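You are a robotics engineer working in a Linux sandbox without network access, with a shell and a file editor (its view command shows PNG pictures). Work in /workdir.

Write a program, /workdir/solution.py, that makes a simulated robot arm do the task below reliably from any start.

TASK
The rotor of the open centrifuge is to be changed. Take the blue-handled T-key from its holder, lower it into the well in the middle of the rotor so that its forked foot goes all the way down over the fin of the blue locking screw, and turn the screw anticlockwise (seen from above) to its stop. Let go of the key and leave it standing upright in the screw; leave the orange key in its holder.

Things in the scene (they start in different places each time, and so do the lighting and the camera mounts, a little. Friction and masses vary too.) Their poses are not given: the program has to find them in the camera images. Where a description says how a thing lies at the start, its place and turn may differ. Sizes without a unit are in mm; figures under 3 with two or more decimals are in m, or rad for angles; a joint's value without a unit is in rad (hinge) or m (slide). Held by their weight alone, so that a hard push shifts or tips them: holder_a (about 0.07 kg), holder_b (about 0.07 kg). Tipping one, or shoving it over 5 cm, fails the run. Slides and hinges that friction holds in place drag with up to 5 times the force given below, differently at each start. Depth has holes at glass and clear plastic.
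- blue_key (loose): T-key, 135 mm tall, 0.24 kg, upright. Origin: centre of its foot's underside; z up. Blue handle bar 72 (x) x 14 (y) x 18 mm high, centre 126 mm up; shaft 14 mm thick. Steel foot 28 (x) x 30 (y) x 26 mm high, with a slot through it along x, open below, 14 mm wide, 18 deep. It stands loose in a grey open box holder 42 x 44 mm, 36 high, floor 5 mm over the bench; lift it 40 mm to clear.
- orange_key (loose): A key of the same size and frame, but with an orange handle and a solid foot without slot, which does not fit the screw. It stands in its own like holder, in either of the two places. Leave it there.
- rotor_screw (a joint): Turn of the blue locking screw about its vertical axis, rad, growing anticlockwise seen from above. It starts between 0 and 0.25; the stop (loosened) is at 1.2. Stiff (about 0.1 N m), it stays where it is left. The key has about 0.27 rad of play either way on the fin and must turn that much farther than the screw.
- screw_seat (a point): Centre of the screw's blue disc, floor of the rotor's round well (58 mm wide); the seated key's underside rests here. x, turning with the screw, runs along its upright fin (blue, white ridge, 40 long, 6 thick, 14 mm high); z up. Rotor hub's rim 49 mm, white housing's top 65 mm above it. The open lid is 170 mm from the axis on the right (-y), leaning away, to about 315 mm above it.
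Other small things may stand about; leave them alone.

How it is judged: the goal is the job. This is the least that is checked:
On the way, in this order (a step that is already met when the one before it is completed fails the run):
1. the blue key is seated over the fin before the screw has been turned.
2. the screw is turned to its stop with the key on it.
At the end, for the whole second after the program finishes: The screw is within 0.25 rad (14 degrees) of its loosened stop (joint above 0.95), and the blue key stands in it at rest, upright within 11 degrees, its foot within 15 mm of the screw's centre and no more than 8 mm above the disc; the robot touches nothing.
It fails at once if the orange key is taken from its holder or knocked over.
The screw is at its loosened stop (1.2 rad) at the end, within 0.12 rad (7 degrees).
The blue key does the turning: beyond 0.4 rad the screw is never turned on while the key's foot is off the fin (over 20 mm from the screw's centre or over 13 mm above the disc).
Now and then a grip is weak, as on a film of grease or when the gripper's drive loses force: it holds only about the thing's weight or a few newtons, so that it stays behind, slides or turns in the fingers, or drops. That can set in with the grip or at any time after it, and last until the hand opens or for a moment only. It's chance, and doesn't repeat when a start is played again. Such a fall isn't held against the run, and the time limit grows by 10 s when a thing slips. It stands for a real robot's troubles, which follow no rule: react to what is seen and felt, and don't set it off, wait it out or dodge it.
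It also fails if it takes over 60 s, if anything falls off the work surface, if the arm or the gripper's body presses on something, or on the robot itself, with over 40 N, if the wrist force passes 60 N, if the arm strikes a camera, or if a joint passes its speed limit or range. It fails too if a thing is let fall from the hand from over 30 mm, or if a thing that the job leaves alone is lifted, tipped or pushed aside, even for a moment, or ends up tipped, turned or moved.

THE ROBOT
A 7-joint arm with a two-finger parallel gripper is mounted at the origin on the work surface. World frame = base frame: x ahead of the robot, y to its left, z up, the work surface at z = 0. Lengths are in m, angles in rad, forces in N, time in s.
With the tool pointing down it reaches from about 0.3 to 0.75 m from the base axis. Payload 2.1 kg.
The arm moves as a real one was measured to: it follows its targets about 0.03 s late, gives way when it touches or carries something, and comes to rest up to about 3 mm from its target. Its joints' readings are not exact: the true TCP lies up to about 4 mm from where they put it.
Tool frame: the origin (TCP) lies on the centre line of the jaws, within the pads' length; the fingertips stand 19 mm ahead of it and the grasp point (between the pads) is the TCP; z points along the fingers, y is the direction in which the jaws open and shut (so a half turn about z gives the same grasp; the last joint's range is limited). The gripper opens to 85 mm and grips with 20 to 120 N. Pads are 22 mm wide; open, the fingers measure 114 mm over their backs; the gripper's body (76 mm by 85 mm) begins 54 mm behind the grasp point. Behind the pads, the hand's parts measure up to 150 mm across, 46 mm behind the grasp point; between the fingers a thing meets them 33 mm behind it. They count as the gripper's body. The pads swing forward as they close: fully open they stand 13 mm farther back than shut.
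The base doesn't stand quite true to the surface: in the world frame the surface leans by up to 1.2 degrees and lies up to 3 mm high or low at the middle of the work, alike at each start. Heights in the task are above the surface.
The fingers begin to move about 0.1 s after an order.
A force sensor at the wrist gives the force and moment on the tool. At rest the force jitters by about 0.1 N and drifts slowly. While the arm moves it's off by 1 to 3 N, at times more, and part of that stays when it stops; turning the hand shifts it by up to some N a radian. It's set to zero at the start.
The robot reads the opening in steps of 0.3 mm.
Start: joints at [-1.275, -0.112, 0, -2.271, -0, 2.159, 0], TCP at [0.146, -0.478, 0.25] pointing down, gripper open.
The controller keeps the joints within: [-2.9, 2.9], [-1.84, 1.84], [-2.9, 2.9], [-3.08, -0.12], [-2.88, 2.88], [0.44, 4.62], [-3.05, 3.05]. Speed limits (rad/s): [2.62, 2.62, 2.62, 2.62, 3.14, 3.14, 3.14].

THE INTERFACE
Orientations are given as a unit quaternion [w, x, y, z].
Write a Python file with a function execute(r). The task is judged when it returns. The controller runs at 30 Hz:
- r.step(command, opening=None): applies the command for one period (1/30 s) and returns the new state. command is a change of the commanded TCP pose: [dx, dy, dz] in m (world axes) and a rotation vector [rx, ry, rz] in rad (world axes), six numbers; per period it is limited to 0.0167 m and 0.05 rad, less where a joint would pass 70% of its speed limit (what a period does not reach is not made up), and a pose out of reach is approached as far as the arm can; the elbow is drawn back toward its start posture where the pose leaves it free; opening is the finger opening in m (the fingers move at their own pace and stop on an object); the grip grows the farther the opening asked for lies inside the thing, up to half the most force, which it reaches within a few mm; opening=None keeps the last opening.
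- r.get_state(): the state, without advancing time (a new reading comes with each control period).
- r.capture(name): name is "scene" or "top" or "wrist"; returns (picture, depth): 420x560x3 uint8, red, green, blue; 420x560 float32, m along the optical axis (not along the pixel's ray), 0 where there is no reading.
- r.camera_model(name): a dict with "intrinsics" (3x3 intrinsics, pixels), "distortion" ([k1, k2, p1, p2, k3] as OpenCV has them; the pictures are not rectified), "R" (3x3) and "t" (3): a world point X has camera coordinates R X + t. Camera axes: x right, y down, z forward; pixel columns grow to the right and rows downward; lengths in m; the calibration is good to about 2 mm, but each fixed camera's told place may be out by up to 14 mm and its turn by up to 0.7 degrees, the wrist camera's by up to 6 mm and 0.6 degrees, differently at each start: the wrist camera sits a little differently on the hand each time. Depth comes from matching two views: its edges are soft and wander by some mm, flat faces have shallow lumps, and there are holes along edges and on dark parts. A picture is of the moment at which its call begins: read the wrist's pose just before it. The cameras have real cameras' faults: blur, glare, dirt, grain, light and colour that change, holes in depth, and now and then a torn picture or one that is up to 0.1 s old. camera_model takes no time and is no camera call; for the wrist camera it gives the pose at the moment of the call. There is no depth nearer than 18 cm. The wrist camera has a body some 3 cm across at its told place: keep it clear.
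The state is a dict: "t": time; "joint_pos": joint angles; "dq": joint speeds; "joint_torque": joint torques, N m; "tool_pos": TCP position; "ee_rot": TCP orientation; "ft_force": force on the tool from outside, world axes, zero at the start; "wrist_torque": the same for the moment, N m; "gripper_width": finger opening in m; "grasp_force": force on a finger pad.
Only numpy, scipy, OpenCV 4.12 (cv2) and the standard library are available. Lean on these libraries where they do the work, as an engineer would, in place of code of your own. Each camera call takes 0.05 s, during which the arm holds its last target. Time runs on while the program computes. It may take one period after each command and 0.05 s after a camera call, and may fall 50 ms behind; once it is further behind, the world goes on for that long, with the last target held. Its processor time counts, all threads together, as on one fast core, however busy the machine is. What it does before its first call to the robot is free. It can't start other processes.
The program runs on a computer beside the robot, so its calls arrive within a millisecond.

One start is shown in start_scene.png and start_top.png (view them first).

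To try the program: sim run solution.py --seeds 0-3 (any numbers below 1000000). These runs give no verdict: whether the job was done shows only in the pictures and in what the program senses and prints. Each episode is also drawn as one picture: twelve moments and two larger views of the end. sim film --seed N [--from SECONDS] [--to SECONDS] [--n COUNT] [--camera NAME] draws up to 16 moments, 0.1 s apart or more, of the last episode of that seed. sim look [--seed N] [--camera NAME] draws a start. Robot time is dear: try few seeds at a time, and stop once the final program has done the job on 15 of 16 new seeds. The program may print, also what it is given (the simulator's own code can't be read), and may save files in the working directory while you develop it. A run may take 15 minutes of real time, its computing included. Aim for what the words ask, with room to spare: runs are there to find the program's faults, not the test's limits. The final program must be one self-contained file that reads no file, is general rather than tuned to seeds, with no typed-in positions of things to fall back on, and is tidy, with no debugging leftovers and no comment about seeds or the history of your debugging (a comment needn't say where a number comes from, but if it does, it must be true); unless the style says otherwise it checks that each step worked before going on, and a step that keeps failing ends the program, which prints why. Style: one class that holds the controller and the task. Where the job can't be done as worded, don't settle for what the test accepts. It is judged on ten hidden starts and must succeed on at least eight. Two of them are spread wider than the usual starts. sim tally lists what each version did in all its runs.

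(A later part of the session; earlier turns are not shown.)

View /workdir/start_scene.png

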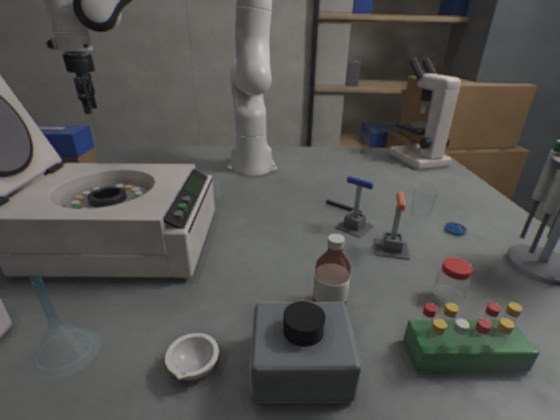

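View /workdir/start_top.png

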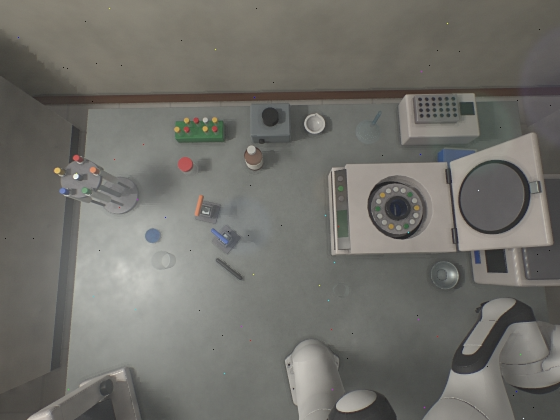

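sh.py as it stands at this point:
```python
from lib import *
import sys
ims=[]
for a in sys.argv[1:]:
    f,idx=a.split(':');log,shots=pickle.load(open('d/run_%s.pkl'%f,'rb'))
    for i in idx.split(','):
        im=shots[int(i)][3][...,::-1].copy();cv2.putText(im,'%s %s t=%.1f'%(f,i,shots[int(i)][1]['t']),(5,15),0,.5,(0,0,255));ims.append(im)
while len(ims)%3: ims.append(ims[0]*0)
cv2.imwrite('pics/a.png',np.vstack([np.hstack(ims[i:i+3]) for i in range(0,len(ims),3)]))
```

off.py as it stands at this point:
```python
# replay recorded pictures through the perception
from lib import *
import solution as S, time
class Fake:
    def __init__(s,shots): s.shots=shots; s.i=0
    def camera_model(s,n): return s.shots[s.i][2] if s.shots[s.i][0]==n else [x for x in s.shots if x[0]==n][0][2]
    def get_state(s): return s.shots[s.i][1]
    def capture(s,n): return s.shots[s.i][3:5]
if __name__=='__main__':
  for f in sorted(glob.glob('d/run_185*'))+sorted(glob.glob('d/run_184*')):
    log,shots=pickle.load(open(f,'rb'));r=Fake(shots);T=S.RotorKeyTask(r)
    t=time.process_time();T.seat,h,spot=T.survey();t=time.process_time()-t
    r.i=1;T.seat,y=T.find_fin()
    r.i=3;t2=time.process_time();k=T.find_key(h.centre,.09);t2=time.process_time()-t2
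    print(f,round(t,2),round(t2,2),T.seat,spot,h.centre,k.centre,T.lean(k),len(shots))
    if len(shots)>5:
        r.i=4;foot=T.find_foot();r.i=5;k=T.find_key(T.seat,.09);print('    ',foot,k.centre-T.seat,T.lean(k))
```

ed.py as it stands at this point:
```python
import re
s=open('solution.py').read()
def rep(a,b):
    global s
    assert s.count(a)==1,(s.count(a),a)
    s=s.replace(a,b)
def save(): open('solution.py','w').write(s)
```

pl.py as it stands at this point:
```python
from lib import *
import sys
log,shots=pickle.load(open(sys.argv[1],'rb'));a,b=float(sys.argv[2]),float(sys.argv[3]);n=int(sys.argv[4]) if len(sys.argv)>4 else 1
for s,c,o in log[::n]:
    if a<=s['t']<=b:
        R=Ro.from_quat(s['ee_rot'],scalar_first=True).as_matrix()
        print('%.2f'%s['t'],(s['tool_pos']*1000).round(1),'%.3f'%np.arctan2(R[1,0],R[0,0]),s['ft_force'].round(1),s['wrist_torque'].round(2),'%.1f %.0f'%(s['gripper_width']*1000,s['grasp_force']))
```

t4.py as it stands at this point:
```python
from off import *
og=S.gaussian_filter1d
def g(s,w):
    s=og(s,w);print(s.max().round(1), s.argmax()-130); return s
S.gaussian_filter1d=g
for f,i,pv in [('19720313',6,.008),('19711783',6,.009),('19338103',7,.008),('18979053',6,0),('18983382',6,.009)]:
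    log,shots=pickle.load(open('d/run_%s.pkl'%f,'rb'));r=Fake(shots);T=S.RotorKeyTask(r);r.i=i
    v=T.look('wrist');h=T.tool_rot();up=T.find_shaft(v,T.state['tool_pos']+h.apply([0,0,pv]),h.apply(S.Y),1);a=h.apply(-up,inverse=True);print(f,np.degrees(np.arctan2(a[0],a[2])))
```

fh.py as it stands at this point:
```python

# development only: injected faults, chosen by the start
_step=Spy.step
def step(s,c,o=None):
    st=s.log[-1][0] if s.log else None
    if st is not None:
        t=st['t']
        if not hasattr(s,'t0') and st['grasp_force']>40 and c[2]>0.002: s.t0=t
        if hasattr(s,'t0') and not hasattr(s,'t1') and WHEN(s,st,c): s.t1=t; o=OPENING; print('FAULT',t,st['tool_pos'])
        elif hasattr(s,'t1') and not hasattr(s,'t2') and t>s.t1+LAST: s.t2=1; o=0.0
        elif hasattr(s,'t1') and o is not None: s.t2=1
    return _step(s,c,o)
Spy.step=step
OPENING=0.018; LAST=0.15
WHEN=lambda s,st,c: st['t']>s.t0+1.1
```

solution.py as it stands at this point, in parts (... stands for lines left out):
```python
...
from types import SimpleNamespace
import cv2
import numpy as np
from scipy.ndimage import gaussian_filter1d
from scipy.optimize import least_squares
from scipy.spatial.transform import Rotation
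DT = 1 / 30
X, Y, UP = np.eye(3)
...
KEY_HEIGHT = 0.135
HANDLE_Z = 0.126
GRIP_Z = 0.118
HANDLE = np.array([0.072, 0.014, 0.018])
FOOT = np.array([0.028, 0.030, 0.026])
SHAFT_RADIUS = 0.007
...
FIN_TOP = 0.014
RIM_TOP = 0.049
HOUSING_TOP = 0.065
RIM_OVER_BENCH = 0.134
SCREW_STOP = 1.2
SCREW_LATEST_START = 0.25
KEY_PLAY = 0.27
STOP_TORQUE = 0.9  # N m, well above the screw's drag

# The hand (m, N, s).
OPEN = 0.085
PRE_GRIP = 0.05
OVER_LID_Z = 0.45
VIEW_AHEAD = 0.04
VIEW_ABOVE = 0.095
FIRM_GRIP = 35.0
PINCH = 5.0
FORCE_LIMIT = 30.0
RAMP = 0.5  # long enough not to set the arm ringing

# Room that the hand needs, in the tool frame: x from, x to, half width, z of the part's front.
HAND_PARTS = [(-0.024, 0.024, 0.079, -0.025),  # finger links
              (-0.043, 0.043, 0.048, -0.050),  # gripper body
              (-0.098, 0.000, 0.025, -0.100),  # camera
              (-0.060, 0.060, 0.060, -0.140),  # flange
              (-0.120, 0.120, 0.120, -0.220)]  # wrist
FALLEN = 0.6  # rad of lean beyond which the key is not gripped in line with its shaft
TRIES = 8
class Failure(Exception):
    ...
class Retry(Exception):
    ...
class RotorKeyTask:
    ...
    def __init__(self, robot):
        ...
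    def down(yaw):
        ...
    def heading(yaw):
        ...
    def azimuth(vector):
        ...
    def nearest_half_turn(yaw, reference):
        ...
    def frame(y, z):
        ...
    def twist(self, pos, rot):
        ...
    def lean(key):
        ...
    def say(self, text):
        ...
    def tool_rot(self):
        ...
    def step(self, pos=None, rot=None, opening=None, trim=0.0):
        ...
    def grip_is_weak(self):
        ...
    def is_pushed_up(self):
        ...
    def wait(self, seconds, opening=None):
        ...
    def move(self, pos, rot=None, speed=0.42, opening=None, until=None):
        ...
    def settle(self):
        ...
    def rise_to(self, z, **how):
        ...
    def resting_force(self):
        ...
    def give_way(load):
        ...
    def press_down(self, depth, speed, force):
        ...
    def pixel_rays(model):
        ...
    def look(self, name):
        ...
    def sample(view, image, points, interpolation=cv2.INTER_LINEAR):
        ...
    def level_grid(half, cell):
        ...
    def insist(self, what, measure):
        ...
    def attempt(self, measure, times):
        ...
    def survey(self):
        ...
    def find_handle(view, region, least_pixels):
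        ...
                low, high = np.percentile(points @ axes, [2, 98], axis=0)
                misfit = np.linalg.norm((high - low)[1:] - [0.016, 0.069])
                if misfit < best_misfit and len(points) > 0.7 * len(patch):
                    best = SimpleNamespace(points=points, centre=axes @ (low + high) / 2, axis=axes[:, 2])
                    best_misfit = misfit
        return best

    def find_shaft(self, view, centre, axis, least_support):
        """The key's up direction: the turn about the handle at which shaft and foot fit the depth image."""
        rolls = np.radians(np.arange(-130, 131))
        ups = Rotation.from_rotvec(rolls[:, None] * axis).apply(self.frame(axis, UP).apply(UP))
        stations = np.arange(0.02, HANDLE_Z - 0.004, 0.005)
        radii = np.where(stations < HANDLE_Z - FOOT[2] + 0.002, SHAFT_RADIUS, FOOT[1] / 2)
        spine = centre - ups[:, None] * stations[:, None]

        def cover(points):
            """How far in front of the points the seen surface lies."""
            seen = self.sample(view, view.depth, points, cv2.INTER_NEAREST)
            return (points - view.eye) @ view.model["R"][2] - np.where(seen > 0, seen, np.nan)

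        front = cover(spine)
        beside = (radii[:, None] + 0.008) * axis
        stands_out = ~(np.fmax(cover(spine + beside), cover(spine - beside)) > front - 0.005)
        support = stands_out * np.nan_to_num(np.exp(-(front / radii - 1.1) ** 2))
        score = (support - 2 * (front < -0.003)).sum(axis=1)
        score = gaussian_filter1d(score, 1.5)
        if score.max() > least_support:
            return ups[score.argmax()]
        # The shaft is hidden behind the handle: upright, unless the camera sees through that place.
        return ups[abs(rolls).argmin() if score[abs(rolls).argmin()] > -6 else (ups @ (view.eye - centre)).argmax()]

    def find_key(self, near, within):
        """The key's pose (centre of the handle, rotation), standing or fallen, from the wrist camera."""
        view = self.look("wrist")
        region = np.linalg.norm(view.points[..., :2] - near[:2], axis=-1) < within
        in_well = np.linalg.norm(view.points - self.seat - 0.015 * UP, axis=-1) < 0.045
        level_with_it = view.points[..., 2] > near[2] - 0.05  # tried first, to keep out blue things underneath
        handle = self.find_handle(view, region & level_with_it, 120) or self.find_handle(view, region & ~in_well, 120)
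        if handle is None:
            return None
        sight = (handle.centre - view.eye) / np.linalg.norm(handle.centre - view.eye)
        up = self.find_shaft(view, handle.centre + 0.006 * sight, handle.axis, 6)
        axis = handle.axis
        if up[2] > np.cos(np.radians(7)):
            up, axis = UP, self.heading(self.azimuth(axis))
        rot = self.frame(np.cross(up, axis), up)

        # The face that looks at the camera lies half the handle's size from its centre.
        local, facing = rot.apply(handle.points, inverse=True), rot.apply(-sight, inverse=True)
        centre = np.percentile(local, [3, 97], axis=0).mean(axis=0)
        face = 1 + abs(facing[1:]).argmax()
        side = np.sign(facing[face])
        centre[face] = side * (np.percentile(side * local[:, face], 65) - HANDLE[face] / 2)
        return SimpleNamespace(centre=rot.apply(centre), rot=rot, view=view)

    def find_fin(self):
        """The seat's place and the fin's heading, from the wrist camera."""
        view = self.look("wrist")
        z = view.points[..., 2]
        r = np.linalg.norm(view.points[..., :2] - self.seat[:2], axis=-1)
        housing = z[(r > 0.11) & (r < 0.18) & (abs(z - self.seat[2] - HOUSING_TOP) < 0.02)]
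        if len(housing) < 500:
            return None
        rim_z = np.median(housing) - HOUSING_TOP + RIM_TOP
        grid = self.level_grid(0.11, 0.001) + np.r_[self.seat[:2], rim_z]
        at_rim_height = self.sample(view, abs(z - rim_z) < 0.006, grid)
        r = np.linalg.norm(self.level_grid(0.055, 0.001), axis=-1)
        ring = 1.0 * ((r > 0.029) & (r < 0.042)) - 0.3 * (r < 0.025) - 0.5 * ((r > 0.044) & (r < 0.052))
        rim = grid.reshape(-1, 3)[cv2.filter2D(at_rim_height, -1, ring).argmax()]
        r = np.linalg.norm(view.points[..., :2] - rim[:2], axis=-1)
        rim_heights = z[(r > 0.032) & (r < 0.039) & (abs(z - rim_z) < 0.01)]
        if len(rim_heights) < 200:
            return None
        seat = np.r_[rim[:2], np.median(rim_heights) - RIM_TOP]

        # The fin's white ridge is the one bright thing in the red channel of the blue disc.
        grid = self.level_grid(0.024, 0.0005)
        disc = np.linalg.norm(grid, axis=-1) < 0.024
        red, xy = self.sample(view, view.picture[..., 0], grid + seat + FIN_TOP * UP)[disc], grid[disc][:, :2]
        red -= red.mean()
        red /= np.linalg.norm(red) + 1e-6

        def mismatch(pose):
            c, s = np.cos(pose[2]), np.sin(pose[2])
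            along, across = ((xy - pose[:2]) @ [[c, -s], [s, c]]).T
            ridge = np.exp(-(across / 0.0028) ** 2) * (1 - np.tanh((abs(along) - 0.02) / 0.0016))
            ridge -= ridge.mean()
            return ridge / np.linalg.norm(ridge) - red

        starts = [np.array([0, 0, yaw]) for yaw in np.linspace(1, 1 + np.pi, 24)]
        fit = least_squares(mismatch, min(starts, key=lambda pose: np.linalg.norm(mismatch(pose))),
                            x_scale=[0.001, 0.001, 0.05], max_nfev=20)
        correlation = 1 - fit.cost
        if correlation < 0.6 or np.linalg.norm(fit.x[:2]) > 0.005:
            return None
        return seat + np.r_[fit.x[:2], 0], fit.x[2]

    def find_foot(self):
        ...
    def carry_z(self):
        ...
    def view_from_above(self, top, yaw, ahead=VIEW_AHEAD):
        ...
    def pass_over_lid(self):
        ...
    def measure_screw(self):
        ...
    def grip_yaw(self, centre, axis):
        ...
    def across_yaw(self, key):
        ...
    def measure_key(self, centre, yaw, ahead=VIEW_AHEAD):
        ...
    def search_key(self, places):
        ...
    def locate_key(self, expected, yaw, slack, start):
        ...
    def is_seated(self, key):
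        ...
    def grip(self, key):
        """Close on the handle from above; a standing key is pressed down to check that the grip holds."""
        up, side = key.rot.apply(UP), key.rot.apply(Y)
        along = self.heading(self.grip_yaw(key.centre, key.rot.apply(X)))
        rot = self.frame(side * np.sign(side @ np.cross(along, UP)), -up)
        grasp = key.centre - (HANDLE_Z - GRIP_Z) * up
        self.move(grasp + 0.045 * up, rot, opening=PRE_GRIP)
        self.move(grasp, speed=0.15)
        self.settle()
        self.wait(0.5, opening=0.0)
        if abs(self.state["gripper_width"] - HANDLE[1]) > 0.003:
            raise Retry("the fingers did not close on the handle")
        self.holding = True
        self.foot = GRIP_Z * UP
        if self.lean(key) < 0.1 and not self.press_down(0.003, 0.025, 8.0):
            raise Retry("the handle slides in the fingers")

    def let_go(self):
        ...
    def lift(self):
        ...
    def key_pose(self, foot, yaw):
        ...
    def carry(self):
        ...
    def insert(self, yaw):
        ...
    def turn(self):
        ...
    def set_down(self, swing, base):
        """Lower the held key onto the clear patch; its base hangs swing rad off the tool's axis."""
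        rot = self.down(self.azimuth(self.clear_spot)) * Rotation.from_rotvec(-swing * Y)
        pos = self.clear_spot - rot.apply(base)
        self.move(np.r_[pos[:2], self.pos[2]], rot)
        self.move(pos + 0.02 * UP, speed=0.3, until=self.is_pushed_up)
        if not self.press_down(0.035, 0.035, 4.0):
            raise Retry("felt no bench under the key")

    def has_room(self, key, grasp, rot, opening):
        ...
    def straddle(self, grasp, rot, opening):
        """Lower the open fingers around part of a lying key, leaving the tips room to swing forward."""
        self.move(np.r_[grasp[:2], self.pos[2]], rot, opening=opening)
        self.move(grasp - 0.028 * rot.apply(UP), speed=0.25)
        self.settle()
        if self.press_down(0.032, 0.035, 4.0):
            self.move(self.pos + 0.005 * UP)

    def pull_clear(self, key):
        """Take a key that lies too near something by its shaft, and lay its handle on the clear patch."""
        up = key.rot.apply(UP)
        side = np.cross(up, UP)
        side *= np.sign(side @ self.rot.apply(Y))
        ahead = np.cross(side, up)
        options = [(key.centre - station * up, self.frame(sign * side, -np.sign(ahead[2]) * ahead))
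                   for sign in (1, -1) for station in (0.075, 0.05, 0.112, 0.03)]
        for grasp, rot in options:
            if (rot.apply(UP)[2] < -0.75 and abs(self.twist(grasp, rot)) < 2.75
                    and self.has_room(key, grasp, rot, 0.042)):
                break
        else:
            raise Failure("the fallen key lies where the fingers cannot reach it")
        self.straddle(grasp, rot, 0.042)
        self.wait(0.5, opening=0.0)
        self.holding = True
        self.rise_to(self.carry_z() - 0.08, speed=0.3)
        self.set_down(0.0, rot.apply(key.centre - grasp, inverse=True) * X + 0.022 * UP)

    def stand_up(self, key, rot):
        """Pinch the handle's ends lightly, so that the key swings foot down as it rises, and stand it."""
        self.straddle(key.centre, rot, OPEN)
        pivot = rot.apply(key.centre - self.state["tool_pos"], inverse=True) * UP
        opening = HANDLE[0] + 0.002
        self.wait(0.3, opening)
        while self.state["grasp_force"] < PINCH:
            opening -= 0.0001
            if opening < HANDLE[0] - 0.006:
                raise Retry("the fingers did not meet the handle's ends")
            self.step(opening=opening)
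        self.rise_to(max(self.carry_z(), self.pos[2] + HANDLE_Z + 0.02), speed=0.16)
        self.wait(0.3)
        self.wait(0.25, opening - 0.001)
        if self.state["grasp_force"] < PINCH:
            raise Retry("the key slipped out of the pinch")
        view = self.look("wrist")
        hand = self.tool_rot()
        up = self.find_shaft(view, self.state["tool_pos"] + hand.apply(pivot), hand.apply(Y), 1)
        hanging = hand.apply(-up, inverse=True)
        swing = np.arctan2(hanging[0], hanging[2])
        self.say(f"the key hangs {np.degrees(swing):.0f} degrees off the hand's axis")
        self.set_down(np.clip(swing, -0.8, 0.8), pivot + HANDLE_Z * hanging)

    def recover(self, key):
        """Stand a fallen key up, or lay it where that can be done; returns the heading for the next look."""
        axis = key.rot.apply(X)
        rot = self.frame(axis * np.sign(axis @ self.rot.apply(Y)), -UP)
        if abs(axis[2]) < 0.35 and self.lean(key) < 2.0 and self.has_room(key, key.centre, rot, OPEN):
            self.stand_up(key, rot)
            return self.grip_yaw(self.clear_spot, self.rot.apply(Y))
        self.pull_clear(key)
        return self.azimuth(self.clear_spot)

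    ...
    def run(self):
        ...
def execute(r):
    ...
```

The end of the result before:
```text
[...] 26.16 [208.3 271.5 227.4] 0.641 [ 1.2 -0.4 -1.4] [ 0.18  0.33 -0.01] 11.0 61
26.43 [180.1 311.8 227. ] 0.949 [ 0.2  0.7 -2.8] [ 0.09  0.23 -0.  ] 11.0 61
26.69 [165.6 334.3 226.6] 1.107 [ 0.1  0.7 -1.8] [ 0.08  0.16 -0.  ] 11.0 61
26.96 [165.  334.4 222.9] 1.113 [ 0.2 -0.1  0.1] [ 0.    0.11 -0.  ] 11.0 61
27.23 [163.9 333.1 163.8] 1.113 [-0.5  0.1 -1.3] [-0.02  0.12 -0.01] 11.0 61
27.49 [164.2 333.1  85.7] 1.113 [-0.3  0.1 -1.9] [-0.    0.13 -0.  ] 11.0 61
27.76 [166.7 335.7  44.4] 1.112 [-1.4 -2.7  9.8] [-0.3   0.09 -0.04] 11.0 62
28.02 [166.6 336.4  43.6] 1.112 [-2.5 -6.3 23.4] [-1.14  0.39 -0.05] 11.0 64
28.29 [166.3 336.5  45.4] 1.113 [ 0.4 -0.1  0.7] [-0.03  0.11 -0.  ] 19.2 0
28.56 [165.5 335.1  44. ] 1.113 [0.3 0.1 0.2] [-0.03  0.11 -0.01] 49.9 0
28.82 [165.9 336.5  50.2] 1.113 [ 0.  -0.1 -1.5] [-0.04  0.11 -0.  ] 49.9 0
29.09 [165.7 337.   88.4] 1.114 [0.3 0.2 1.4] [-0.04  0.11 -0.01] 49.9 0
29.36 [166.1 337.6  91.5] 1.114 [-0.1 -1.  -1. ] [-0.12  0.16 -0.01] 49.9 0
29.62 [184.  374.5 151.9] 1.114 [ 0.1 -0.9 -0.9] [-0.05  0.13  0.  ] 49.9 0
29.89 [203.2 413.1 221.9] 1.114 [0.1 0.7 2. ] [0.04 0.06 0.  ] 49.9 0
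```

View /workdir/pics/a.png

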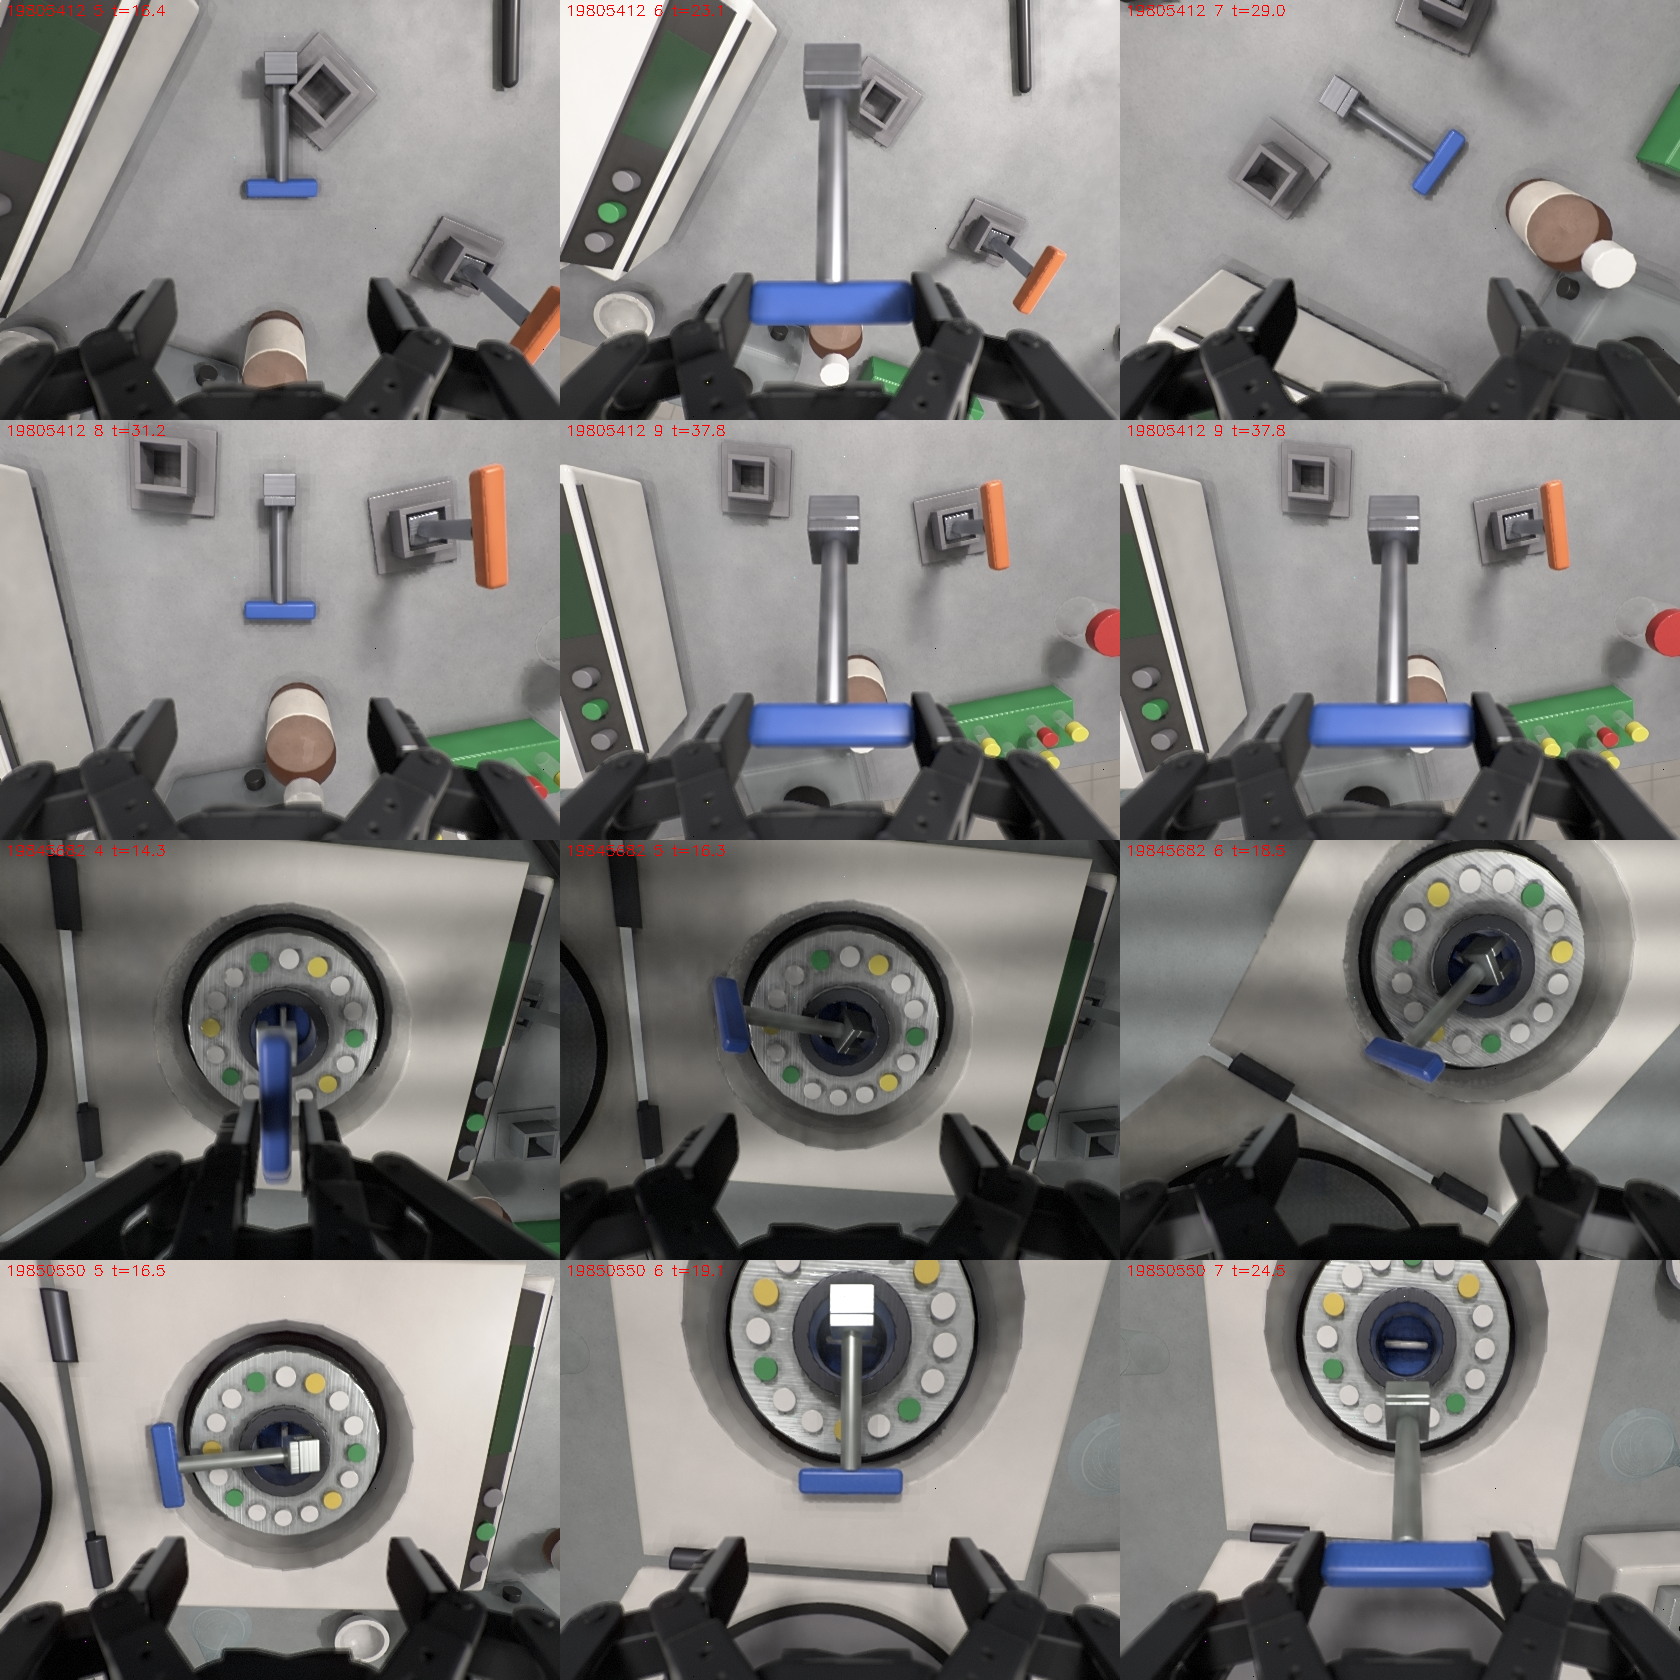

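```bash
cd /workdir; python3 sh.py 19845682:7,9,10,12,14,16; cat > t5.py <<'E'
from off import *
log,shots=pickle.load(open('d/run_19845682.pkl','rb'));r=Fake(shots);T=S.RotorKeyTask(r);T.seat=np.array([.443,-.019,.089])
r.i=6;k=T.find_key(np.array([.411,-.099,.186]),.09);print(k.rot.as_matrix().T)
T.rot=T.tool_rot();a=k.rot.apply(S.X);print(T.has_room(k,k.centre,T.frame(a*np.sign(a@T.rot.apply(S.Y)),-S.UP),.085))
E
python3 t5.py
```

View /workdir/pics/a.png

```text
[[-0.6084 -0.2676 -0.7472]
 [ 0.7221 -0.5773 -0.3812]
 [-0.3294 -0.7715  0.5444]]
False
```

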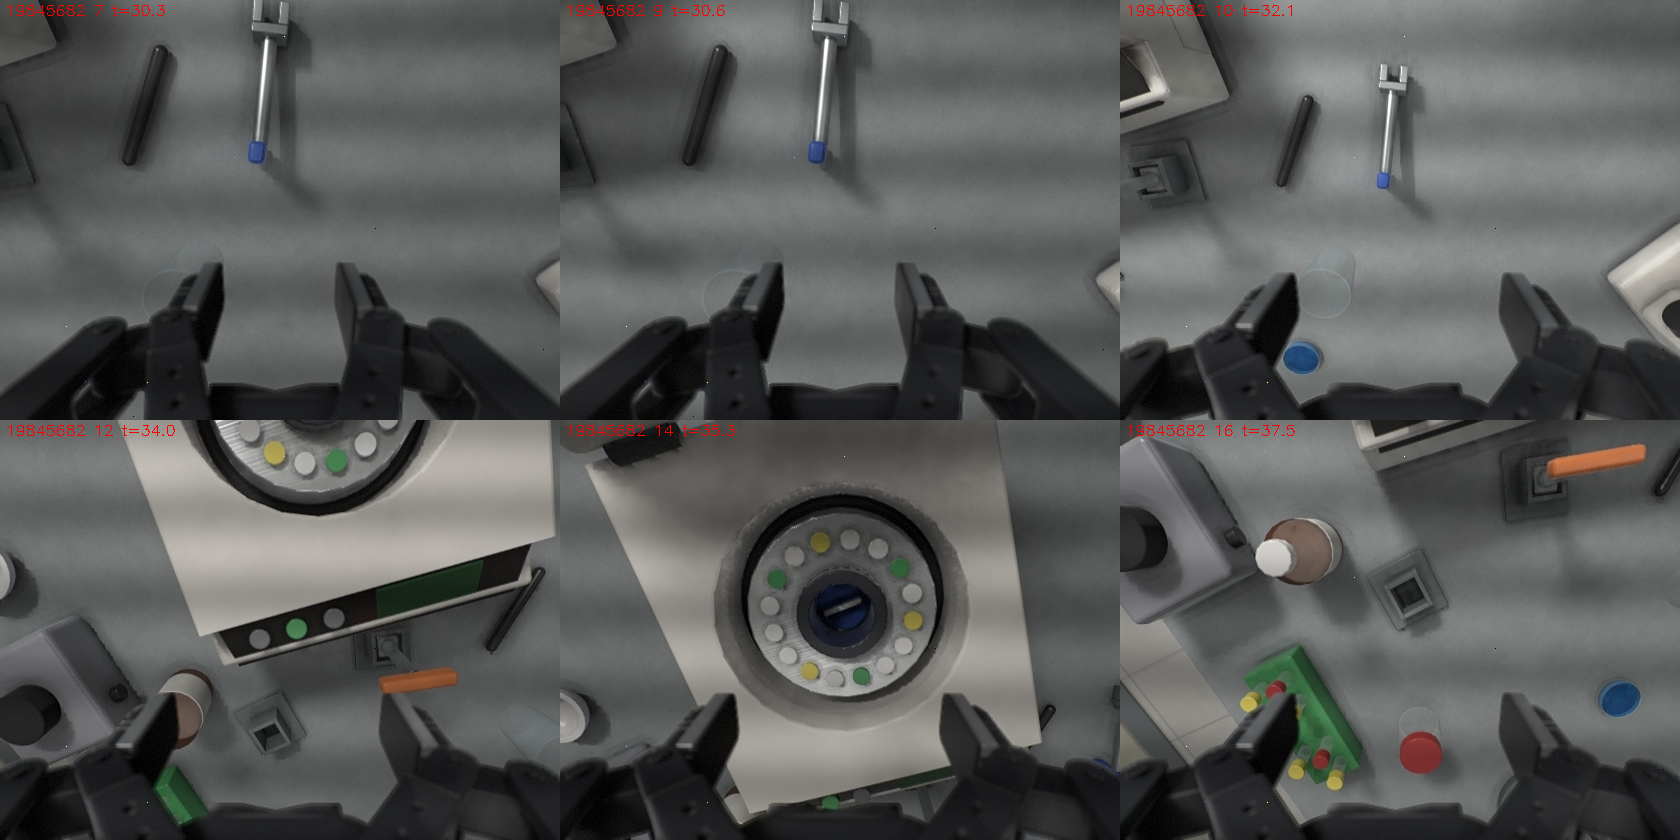

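```bash
cd /workdir; cat > e6.py <<'E'
import ed
from ed import rep,save
rep('''    def find_shaft(self, view, centre, axis, least_support):
        """The key's up direction: the turn about the handle at which shaft and foot fit the depth image."""
''','''    def score_shaft(self, view, centre, axis):
        """The key's possible up directions about its handle, and how well shaft and foot fit the depth for each.

        A score near zero means that they would be hidden, a negative one that the camera sees through them.
        """
''')
i=ed.s.index("        score = gaussian_filter1d(score, 1.5)");j=ed.s.index("    def find_key(")
ed.s=ed.s[:i]+'''        return ups, gaussian_filter1d(score, 1.5)

'''+ed.s[j:]
rep('''        up = self.find_shaft(view, handle.centre + 0.006 * sight, handle.axis, 6)
''','''        ups, score = self.score_shaft(view, handle.centre + 0.006 * sight, handle.axis)
        upright = ups[:, 2].argmax()
        if score.max() > 6:
            up = ups[score.argmax()]
        else:  # the shaft is hidden behind the handle
            up = ups[upright if score[upright] > -6 else (ups @ sight).argmin()]
''')
i=ed.s.index('''        view = self.look("wrist")
        hand = self.tool_rot()''');j=ed.s.index("    def recover(")
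ed.s=ed.s[:i]+'''        swing = self.find_swing(pivot)
        self.say(f"the key hangs {np.degrees(swing):.0f} degrees off the hand's axis")
        self.set_down(np.clip(swing, -0.9, 0.9), pivot + HANDLE_Z * np.array([np.sin(swing), 0, np.cos(swing)]))

'''+ed.s[j:]
rep('''    def find_fin(self):''','''    def find_swing(self, pivot):
        """The angle about the jaws' axis at which a key held by its handle's ends hangs off the tool's axis."""
        view, hand = self.look("wrist"), self.tool_rot()
        ups, score = self.score_shaft(view, self.state["tool_pos"] + hand.apply(pivot), hand.apply(Y))
        hanging = hand.apply(-ups, inverse=True)
        swings = np.arctan2(hanging[:, 0], hanging[:, 2])
        if score.max() > 3:
            return swings[score.argmax()]
        # No depth on the shaft: the foot's edge is where the camera first sees past the key.
        possible = (score > -1) & (abs(swings) < 1.3)
        return swings[possible].min() + 0.15 if possible.any() else 0.0

    def find_fin(self):''')
rep('''        opening = HANDLE[0] + 0.002
        self.wait(0.3, opening)''','''        opening = HANDLE[0] + 0.0008
        self.wait(0.35, opening)''')
rep("opening -= 0.0001\n            if opening < HANDLE[0] - 0.006:","opening -= 0.00003\n            if opening < HANDLE[0] - 0.003:")
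rep("PINCH = 5.0","PINCH = 4.5")
rep('''        self.move(pos + 0.02 * UP, speed=0.3, until=self.is_pushed_up)
        if not self.press_down(0.035, 0.035, 4.0):''','''        if not self.move(pos + 0.025 * UP, speed=0.22, until=self.is_pushed_up):
            self.move(self.pos + 0.01 * UP)
        if not self.press_down(0.045, 0.035, 4.0):''')
rep("abs(axis[2]) < 0.35","abs(axis[2]) < 0.5")
save()
E
python3 e6.py; cat > t4.py <<'E'
from off import *
for f,i,pv in [('19720313',6,.008),('19711783',6,.009),('19338103',7,.008),('18979053',6,0),('18983382',6,.009),('19805412',6,.008),('19805412',9,.008),('19850550',7,.005)]:
    log,shots=pickle.load(open('d/run_%s.pkl'%f,'rb'));r=Fake(shots);T=S.RotorKeyTask(r);r.i=i
    print(f,np.degrees(T.find_swing(np.array([0,0,pv]))))
E
python3 t4.py
mk(){ (cat faults.py; echo "$2") > $1; cat solution.py devtail.py $1 > dev_$1; }
mk fh.py "WHEN=lambda s,st,c: st['t']>s.t0+1.1"
sim run dev_fh.py --seeds 10;  sim run dev_fh.py --seeds 14-15
```

```text
19720313 21.097148417805744
19711783 31.471809580178316
19338103 1.000850723771368
18979053 -30.812650013231693
18983382 21.978047754648436
19805412 -53.46267072099877
19805412 -42.090834595203845
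19850550 -24.872637592631712
seed 10: ran (47.86 s, 0.11 s of it while the program computed)
  peaks (forces smoothed over 0.04 s; joint_speed as a share of its limit): {'wrist_N': 10.91, 'joint_speed': 0.54}
  printed:
    [  6.1 s] seat at [ 0.554 -0.199  0.084], fin heading -0.05 rad
    [  7.9 s] handle at [0.466 0.143 0.128], leaning 0 degrees
    FAULT 11.7417 [0.46892667 0.13124023 0.3007836 ]
    [ 12.1 s] trying again: the key has left the fingers
    [ 15.6 s] handle at [0.566 0.112 0.005], leaning 98 degrees
    [ 22.7 s] the key hangs -0 degrees off the hand's axis
    [ 28.7 s] handle at [0.577 0.239 0.123], leaning 0 degrees
    [ 41.0 s] the foot is 0.5 mm above the disc
    [ 44.5 s] stop met after 1.42 rad, with 0.96 N m
    [ 46.5 s] handle at [ 0.554 -0.199  0.21 ], leaning 0 degrees
    [ 46.5 s] done: the screw is at its stop and the key stands in it
    d/run_19957896.pkl
seed 10 drawn, picture: /workdir/pics/film_36_10.png
1 run
seed 14: ran (20.87 s, 0.13 s of it while the program computed)
  peaks (forces smoothed over 0.04 s; joint_speed as a share of its limit): {'wrist_N': 11.36, 'joint_speed': 0.56}
  printed:
    [  6.4 s] seat at [ 0.615 -0.054  0.087], fin heading 0.34 rad
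    [  8.3 s] handle at [0.418 0.326 0.131], leaning 0 degrees
    FAULT 12.7667 [0.42393098 0.31535385 0.30350396]
    [ 13.1 s] trying again: the key has left the fingers
    Stopped: cannot find the blue key
    d/run_19982097.pkl
seed 15: ran (78.73 s, 0.17 s of it while the program computed)
  peaks (forces smoothed over 0.04 s; joint_speed as a share of its limit): {'wrist_N': 29.38, 'joint_speed': 0.58}
  printed:
    [  6.0 s] seat at [ 0.511 -0.186  0.09 ], fin heading -0.09 rad
    [  7.7 s] handle at [0.524 0.253 0.133], leaning 0 degrees
    [ 10.3 s] trying again: the handle slides in the fingers
    [ 12.2 s] handle at [0.526 0.254 0.134], leaning 0 degrees
    FAULT 16.4167 [0.52583891 0.24218014 0.30553718]
    [ 16.8 s] trying again: the key has left the fingers
    [ 21.3 s] handle at [0.524 0.052 0.011], leaning 96 degrees
    [ 33.0 s] handle at [0.398 0.172 0.01 ], leaning 95 degrees
    [ 39.3 s] trying again: the key slipped out of the pinch
    [ 41.2 s] handle at [0.41  0.178 0.01 ], leaning 95 degrees
    [ 48.3 s] trying again: the key slipped out of the pinch
    [ 50.2 s] handle at [0.41  0.18  0.009], leaning 95 degrees
    [ 58.3 s] trying again: the key slipped out of the pinch
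    [ 62.1 s] handle at [0.392 0.172 0.128], leaning 0 degrees
    [ 71.8 s] the foot is 0.5 mm above the disc
    [ 75.3 s] stop met after 1.40 rad, with 0.97 N m
    [ 77.3 s] handle at [ 0.512 -0.186  0.216], leaning 0 degrees
    [ 77.3 s] done: the screw is at its stop and the key stands in it
    d/run_20030185.pkl
seed 14 drawn, picture: /workdir/pics/film_38_14.png
seed 15 drawn, picture: /workdir/pics/film_38_15.png
2 run
```

```bash
cd /workdir; python3 sh.py 19982097:4,6,10;  python3 pl.py d/run_20030185.pkl 35 39.5 5; python3 pl.py d/run_20030185.pkl 53.5 60.5 6; python3 - <<'E'
import pickle,numpy as np
log,_=pickle.load(open('/workdir/d/run_20030185.pkl','rb'))
f=[np.linalg.norm(s['ft_force']) for s,_,_ in log];i=np.argmax(f);print(log[i][0]['t'],log[i][0]['tool_pos'],log[i][0]['ft_force'])
E
```

View /workdir/pics/a.png

```text
35.03 [397.5 172.9  38. ] 0.399 [-0.4 -0.2  0.2] [0.06 0.1  0.  ] 84.9 0
35.20 [396.2 172.2  34.1] 0.399 [-0.7 -0.4  0.5] [0.04 0.09 0.  ] 84.9 0
35.37 [396.  172.2  26.7] 0.399 [-0.6  0.   0.1] [ 0.05  0.09 -0.  ] 84.9 0
35.53 [396.3 172.3  21.7] 0.399 [-0.3  0.   0.4] [0.06 0.08 0.  ] 84.9 0
35.70 [396.1 172.2  15.6] 0.399 [-0.2 -0.4  0. ] [0.07 0.1  0.  ] 84.9 0
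35.87 [396.2 172.2   9.8] 0.399 [-0.2  0.1  0.3] [0.05 0.09 0.01] 84.9 0
36.03 [396.3 172.2   6.2] 0.401 [-1.6 -0.1  2.3] [0.19 0.35 0.03] 84.9 1
36.20 [394.3 177.6   9.9] 0.407 [-6.5 -2.9 15.4] [-1.12  1.57  0.23] 73.6 7
36.37 [394.1 177.9  10.1] 0.403 [-11.2   3.7  22.8] [1.78 3.33 0.25] 73.0 12
36.53 [394.2 177.9  10.3] 0.403 [-5.6  4.6  6.7] [1.51 1.52 0.09] 73.0 5
36.70 [398.7 171.7  18.1] 0.397 [-0.4 -0.7 -3.3] [ 0.02  0.14 -0.  ] 72.8 3
36.87 [399.6 172.7  49. ] 0.398 [-1.  -0.1 -0.9] [0.07 0.12 0.01] 72.8 2
37.03 [398.5 172.3  75.1] 0.398 [-0.6 -0.2 -0.3] [0.05 0.1  0.  ] 72.8 0
37.20 [398.7 172.2 100.8] 0.398 [-0.5  0.3 -0.4] [0.05 0.1  0.01] 72.8 0
37.37 [398.6 172.2 127.9] 0.398 [-0.5 -0.6 -0. ] [0.05 0.1  0.01] 72.8 0
37.53 [398.6 172.1 153.6] 0.398 [ 0.2  0.1 -0.2] [0.05 0.1  0.01] 72.8 0
37.70 [398.6 172.1 180.1] 0.398 [ 0.1 -0.1  0. ] [0.06 0.1  0.01] 72.8 0
37.87 [398.6 172.  206.3] 0.398 [-0.7 -0.3 -0.1] [0.06 0.09 0.01] 72.8 0
38.03 [398.6 172.1 232.5] 0.398 [-0.1 -0.4 -0.3] [ 0.06  0.1  -0.  ] 72.8 0
38.20 [398.5 172.1 258.8] 0.398 [-0.1 -0.1  0.6] [0.05 0.1  0.01] 72.8 0
38.37 [398.4 172.2 284.8] 0.398 [-0.3 -1.2  0.5] [0.06 0.1  0.02] 72.8 0
38.53 [398.1 172.2 304. ] 0.398 [-0.   0.2  1.1] [0.05 0.1  0.02] 72.8 0
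38.70 [397.9 172.2 308.3] 0.398 [-0.7 -0.3  0.1] [0.05 0.11 0.02] 72.8 0
38.87 [397.9 172.3 308.3] 0.398 [-0.3 -0.2  0. ] [0.05 0.1  0.01] 72.8 0
39.03 [397.8 172.4 308.2] 0.398 [-0.5 -0.2  0.1] [0.06 0.09 0.01] 72.8 0
39.20 [397.8 172.5 308.3] 0.398 [-0.4 -0.   0.1] [0.06 0.1  0.  ] 71.9 0
39.37 [397.8 172.5 308.3] 0.398 [-0.5 -0.1  0.2] [0.06 0.09 0.01] 71.9 0
53.63 [409.3 177.6  18.8] 0.468 [-0.3 -0.1  0.5] [-0.05  0.05  0.  ] 84.9 0
53.83 [409.2 177.6  11.4] 0.468 [-0.3 -0.4  0.1] [-0.04  0.05  0.01] 84.9 0
54.03 [409.4 178.    7.7] 0.467 [-0.5  0.1  0.2] [-0.06  0.05  0.01] 84.9 0
54.23 [410.9 178.3  10. ] 0.467 [-0.5 -0.4 -0.6] [-0.07  0.05  0.01] 84.9 0
54.43 [410.7 178.7  13.9] 0.467 [ 0.2 -1.   0.4] [-0.3  -0.21  0.04] 73.6 1
54.63 [409.9 178.2  13.5] 0.468 [-0.3 -0.2  0.2] [-0.05  0.04  0.  ] 72.8 0
54.83 [409.9 178.2  13.5] 0.469 [-0.3 -0.2  0.3] [-0.05  0.04  0.01] 72.8 0
55.03 [409.9 178.2  13.5] 0.469 [-0.5 -0.2  0.8] [-0.07  0.09  0.02] 72.5 1
55.23 [409.9 178.2  13.5] 0.469 [-1.1 -0.5  2.2] [-0.1   0.25  0.02] 72.2 2
55.43 [409.9 178.2  13.5] 0.469 [-1.3 -0.7  3.4] [-0.15  0.36  0.02] 72.2 4
55.63 [410.2 178.3  14. ] 0.468 [-0.9 -0.6 -1.5] [-0.1   0.12  0.01] 72.2 6
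55.83 [411.5 179.2  29.8] 0.469 [-0.3 -0.2 -2.5] [-0.12  0.02  0.02] 72.2 6
56.03 [411.2 179.5  64. ] 0.469 [-0.6 -0.3 -1.7] [-0.11  0.05  0.02] 71.9 4
56.23 [410.6 179.   94.3] 0.469 [-0.4  0.2 -2.3] [-0.12  0.07  0.01] 71.9 3
56.43 [410.5 179.  126.4] 0.469 [-0.5 -0.4 -1.7] [-0.16  0.12  0.01] 71.9 1
56.63 [411.1 179.1 158.5] 0.469 [-0.1 -0.7  0.5] [-0.05  0.02 -0.  ] 71.9 0
56.83 [410.9 179.  190.3] 0.469 [0.2 0.  0.4] [-0.05  0.06  0.  ] 71.9 0
57.03 [411.  178.9 221.8] 0.469 [-0.6 -0.1 -0. ] [-0.04  0.05  0.  ] 71.9 0
57.23 [410.9 178.8 253.4] 0.469 [-0.7 -0.1  0.3] [-0.06  0.05  0.01] 71.9 0
57.43 [410.9 178.8 284.7] 0.469 [-0.5  0.3  0.1] [-0.05  0.06  0.01] 71.9 0
57.63 [410.5 178.7 306. ] 0.469 [-0.2 -0.6  0.5] [-0.04  0.06  0.  ] 71.9 0
57.83 [410.5 178.6 308.3] 0.469 [-0.5 -0.3  0.1] [-0.05  0.06  0.01] 71.9 0
58.03 [410.4 178.6 308.3] 0.469 [-0.3 -0.3 -0. ] [-0.05  0.05  0.  ] 71.9 0
58.23 [410.4 178.6 308.3] 0.469 [-0.3 -0.2 -0. ] [-0.06  0.06  0.  ] 71.1 0
58.43 [410.4 178.6 308.3] 0.469 [-0.3 -0.3  0.1] [-0.04  0.05  0.01] 71.1 0
58.63 [410.4 178.6 308.3] 0.469 [-0.4 -0.3  0.1] [-0.04  0.06  0.01] 84.9 0
58.83 [410.4 178.6 308.3] 0.469 [-0.2 -0.2 -0. ] [-0.04  0.06  0.01] 84.9 0
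59.03 [411.4 178.5 314.7] 0.469 [-0.3 -0.2 -1.7] [-0.05  0.06  0.01] 84.9 0
59.23 [411.5 177.1 345.2] 0.469 [-0.4 -0.6  0.9] [-0.05  0.06 -0.  ] 84.9 0
59.43 [411.  176.3 354.5] 0.469 [-0.7 -0.2  0.1] [-0.07  0.08  0.  ] 84.9 0
59.63 [417.  179.1 361.5] 0.469 [-1.2 -1.2 -1. ] [-0.1   0.12  0.01] 84.9 0
59.83 [436.8 191.6 398. ] 0.470 [-0.1  0.7  0.8] [0.03 0.05 0.  ] 84.9 0
60.03 [446.8 197.1 413. ] 0.469 [ 0.3 -0.4  0.6] [0.02 0.02 0.01] 84.9 0
60.23 [446.3 196.7 411.8] 0.469 [-0.3 -0.   0.1] [0.01 0.09 0.01] 84.9 0
60.48 [445.4 196.3 411.9] 0.465 [0.4 0.1 0.3] [0.04 0.01 0.01] 84.9 0
45.1833 [0.41053799 0.17835181 0.00759773] [-15.09206665  -4.86454548  50.89269638]
```

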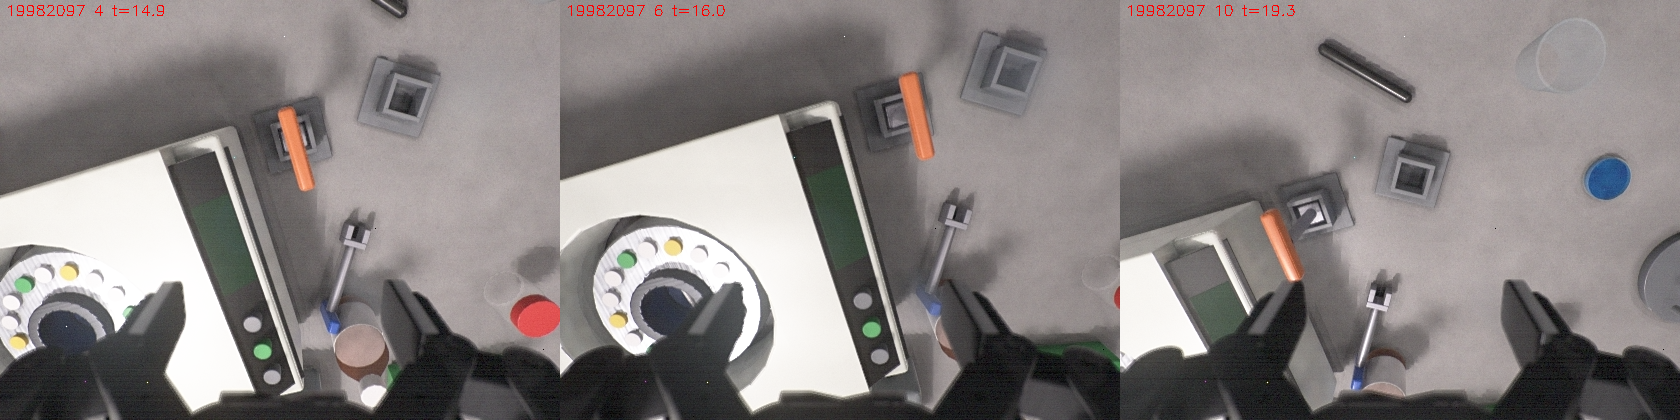

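```bash
cd /workdir; cat > e7.py <<'E'
import ed
from ed import rep,save
rep('''        if self.press_down(0.032, 0.035, 4.0):
            self.move(self.pos + 0.005 * UP)
''','''        self.press_down(0.036, 0.035, 4.0)
        self.move(self.pos + (0.0065 if opening == OPEN else 0.004) * UP)
''')
i=ed.s.index("        opening = HANDLE[0] + 0.0008");j=ed.s.index("        swing = self.find_swing")
ed.s=ed.s[:i]+'''        opening = HANDLE[0] + 0.0008
        self.wait(0.35, opening)
        start, rise = self.pos, max(self.carry_z() - self.pos[2], HANDLE_Z + 0.02)
        shares = (1 - np.cos(np.linspace(0, np.pi, round(rise / 0.14 / DT)))) / 2
        for share in [*np.zeros(25), *shares, *np.ones(8)]:
            opening += 6e-6 * (self.state["grasp_force"] - PINCH)
            self.step(start + share * rise * UP, opening=opening)
        self.wait(0.25, opening - 0.001)
        if self.state["grasp_force"] < PINCH:
            self.wait(0.5, opening=0.0)
            raise Retry("the key slipped out of the pinch")
'''+ed.s[j:]
rep("PINCH = 4.5","PINCH = 8.0")
rep("PRE_GRIP = 0.05","PRE_GRIP = 0.04")
rep("self.wait(0.5, opening=0.0)\n        if abs(","self.wait(0.45, opening=0.0)\n        if abs(")
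save()
E
python3 e7.py
mk(){ (cat faults.py; echo "$2") > $1; cat solution.py devtail.py $1 > dev_$1; }
mk fh.py "WHEN=lambda s,st,c: st['t']>s.t0+1.1"
sim run dev_fh.py --seeds 15-17
cat > t6.py <<'E'
from off import *
log,shots=pickle.load(open('d/run_19982097.pkl','rb'));_,s,m,p,d=shots[4];P=cloud(m,d);f=p.astype(float)
k=(d>0)&(f[...,0]>1.4*f[...,2])&(abs(P[...,2]-.135)<.012)&(P[...,1]>.1)&(P[...,0]<.6);c=np.median(P[k],0);print(c)
for z in (.09,.11,.13,.145):
    q=P[(d>0)&(P[...,2]>z)&(abs(f[...,0]-f[...,2])<25)];r=np.hypot(*(q-c)[:,:2].T);print(z,np.sort(r[r>.02])[60])
E
python3 t6.py
```

```text
seed 15: ran (60.53 s, 0.13 s of it while the program computed)
  peaks (forces smoothed over 0.04 s; joint_speed as a share of its limit): {'wrist_N': 15.93, 'joint_speed': 0.58}
  printed:
    [  6.0 s] seat at [ 0.511 -0.186  0.09 ], fin heading -0.09 rad
    [  7.8 s] handle at [0.524 0.253 0.133], leaning 0 degrees
    FAULT 12.0333 [0.52405833 0.24576951 0.30564236]
    [ 12.4 s] trying again: the key has left the fingers
    [ 17.0 s] handle at [0.515 0.066 0.011], leaning 95 degrees
    [ 28.8 s] handle at [0.399 0.173 0.01 ], leaning 95 degrees
    [ 36.5 s] the key hangs 4 degrees off the hand's axis
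    [ 42.1 s] handle at [0.404 0.172 0.128], leaning 0 degrees
    [ 53.7 s] the foot is 0.6 mm above the disc
    [ 57.2 s] stop met after 1.40 rad, with 0.96 N m
    [ 59.2 s] handle at [ 0.512 -0.185  0.216], leaning 0 degrees
    [ 59.2 s] done: the screw is at its stop and the key stands in it
    d/run_20124005.pkl
seed 16: ran (49.27 s, 0.15 s of it while the program computed)
  peaks (forces smoothed over 0.04 s; joint_speed as a share of its limit): {'wrist_N': 12.11, 'joint_speed': 0.51}
  printed:
    [  5.9 s] seat at [ 0.487 -0.239  0.09 ], fin heading 0.06 rad
    [  7.9 s] handle at [0.509 0.326 0.133], leaning 0 degrees
    FAULT 11.7833 [0.50955069 0.31357623 0.30586304]
    [ 12.2 s] trying again: the key has left the fingers
    [ 16.4 s] handle at [0.505 0.071 0.01 ], leaning 95 degrees
    [ 23.6 s] the key hangs -2 degrees off the hand's axis
    [ 30.7 s] handle at [0.576 0.099 0.129], leaning 0 degrees
    [ 42.4 s] the foot is 0.4 mm above the disc
    [ 46.0 s] stop met after 1.41 rad, with 0.96 N m
    [ 47.9 s] handle at [ 0.487 -0.238  0.216], leaning 0 degrees
    [ 47.9 s] done: the screw is at its stop and the key stands in it
    d/run_20116701.pkl
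seed 17: stopped at 60.00 s: out of time (60.0 s, 0.14 s of it while the program computed)
  peaks (forces smoothed over 0.04 s; joint_speed as a share of its limit): {'wrist_N': 11.19, 'joint_speed': 0.47}
  printed:
    [  5.9 s] seat at [ 0.498 -0.254  0.09 ], fin heading -0.03 rad
    [  8.5 s] handle at [0.494 0.424 0.133], leaning 0 degrees
    FAULT 12.9083 [0.49519879 0.41186401 0.30644477]
    [ 13.3 s] trying again: the key has left the fingers
    [ 19.4 s] handle at [0.496 0.175 0.012], leaning 93 degrees
    [ 31.0 s] handle at [0.554 0.086 0.011], leaning 94 degrees
    [ 38.8 s] the key hangs -23 degrees off the hand's axis
    [ 45.2 s] handle at [0.557 0.085 0.129], leaning 0 degrees
    [ 57.0 s] the foot is 0.3 mm above the disc
    d/run_20126474.pkl
seed 15 drawn, picture: /workdir/pics/film_41_15.png
seed 16 drawn, picture: /workdir/pics/film_41_16.png
seed 17 drawn, picture: /workdir/pics/film_41_17.png
3 run
[0.4513 0.1999 0.1399]
0.09 0.0612971171497457
0.11 0.061496911647807594
0.13 0.08323217189989784
0.145 0.10659862840379526
```

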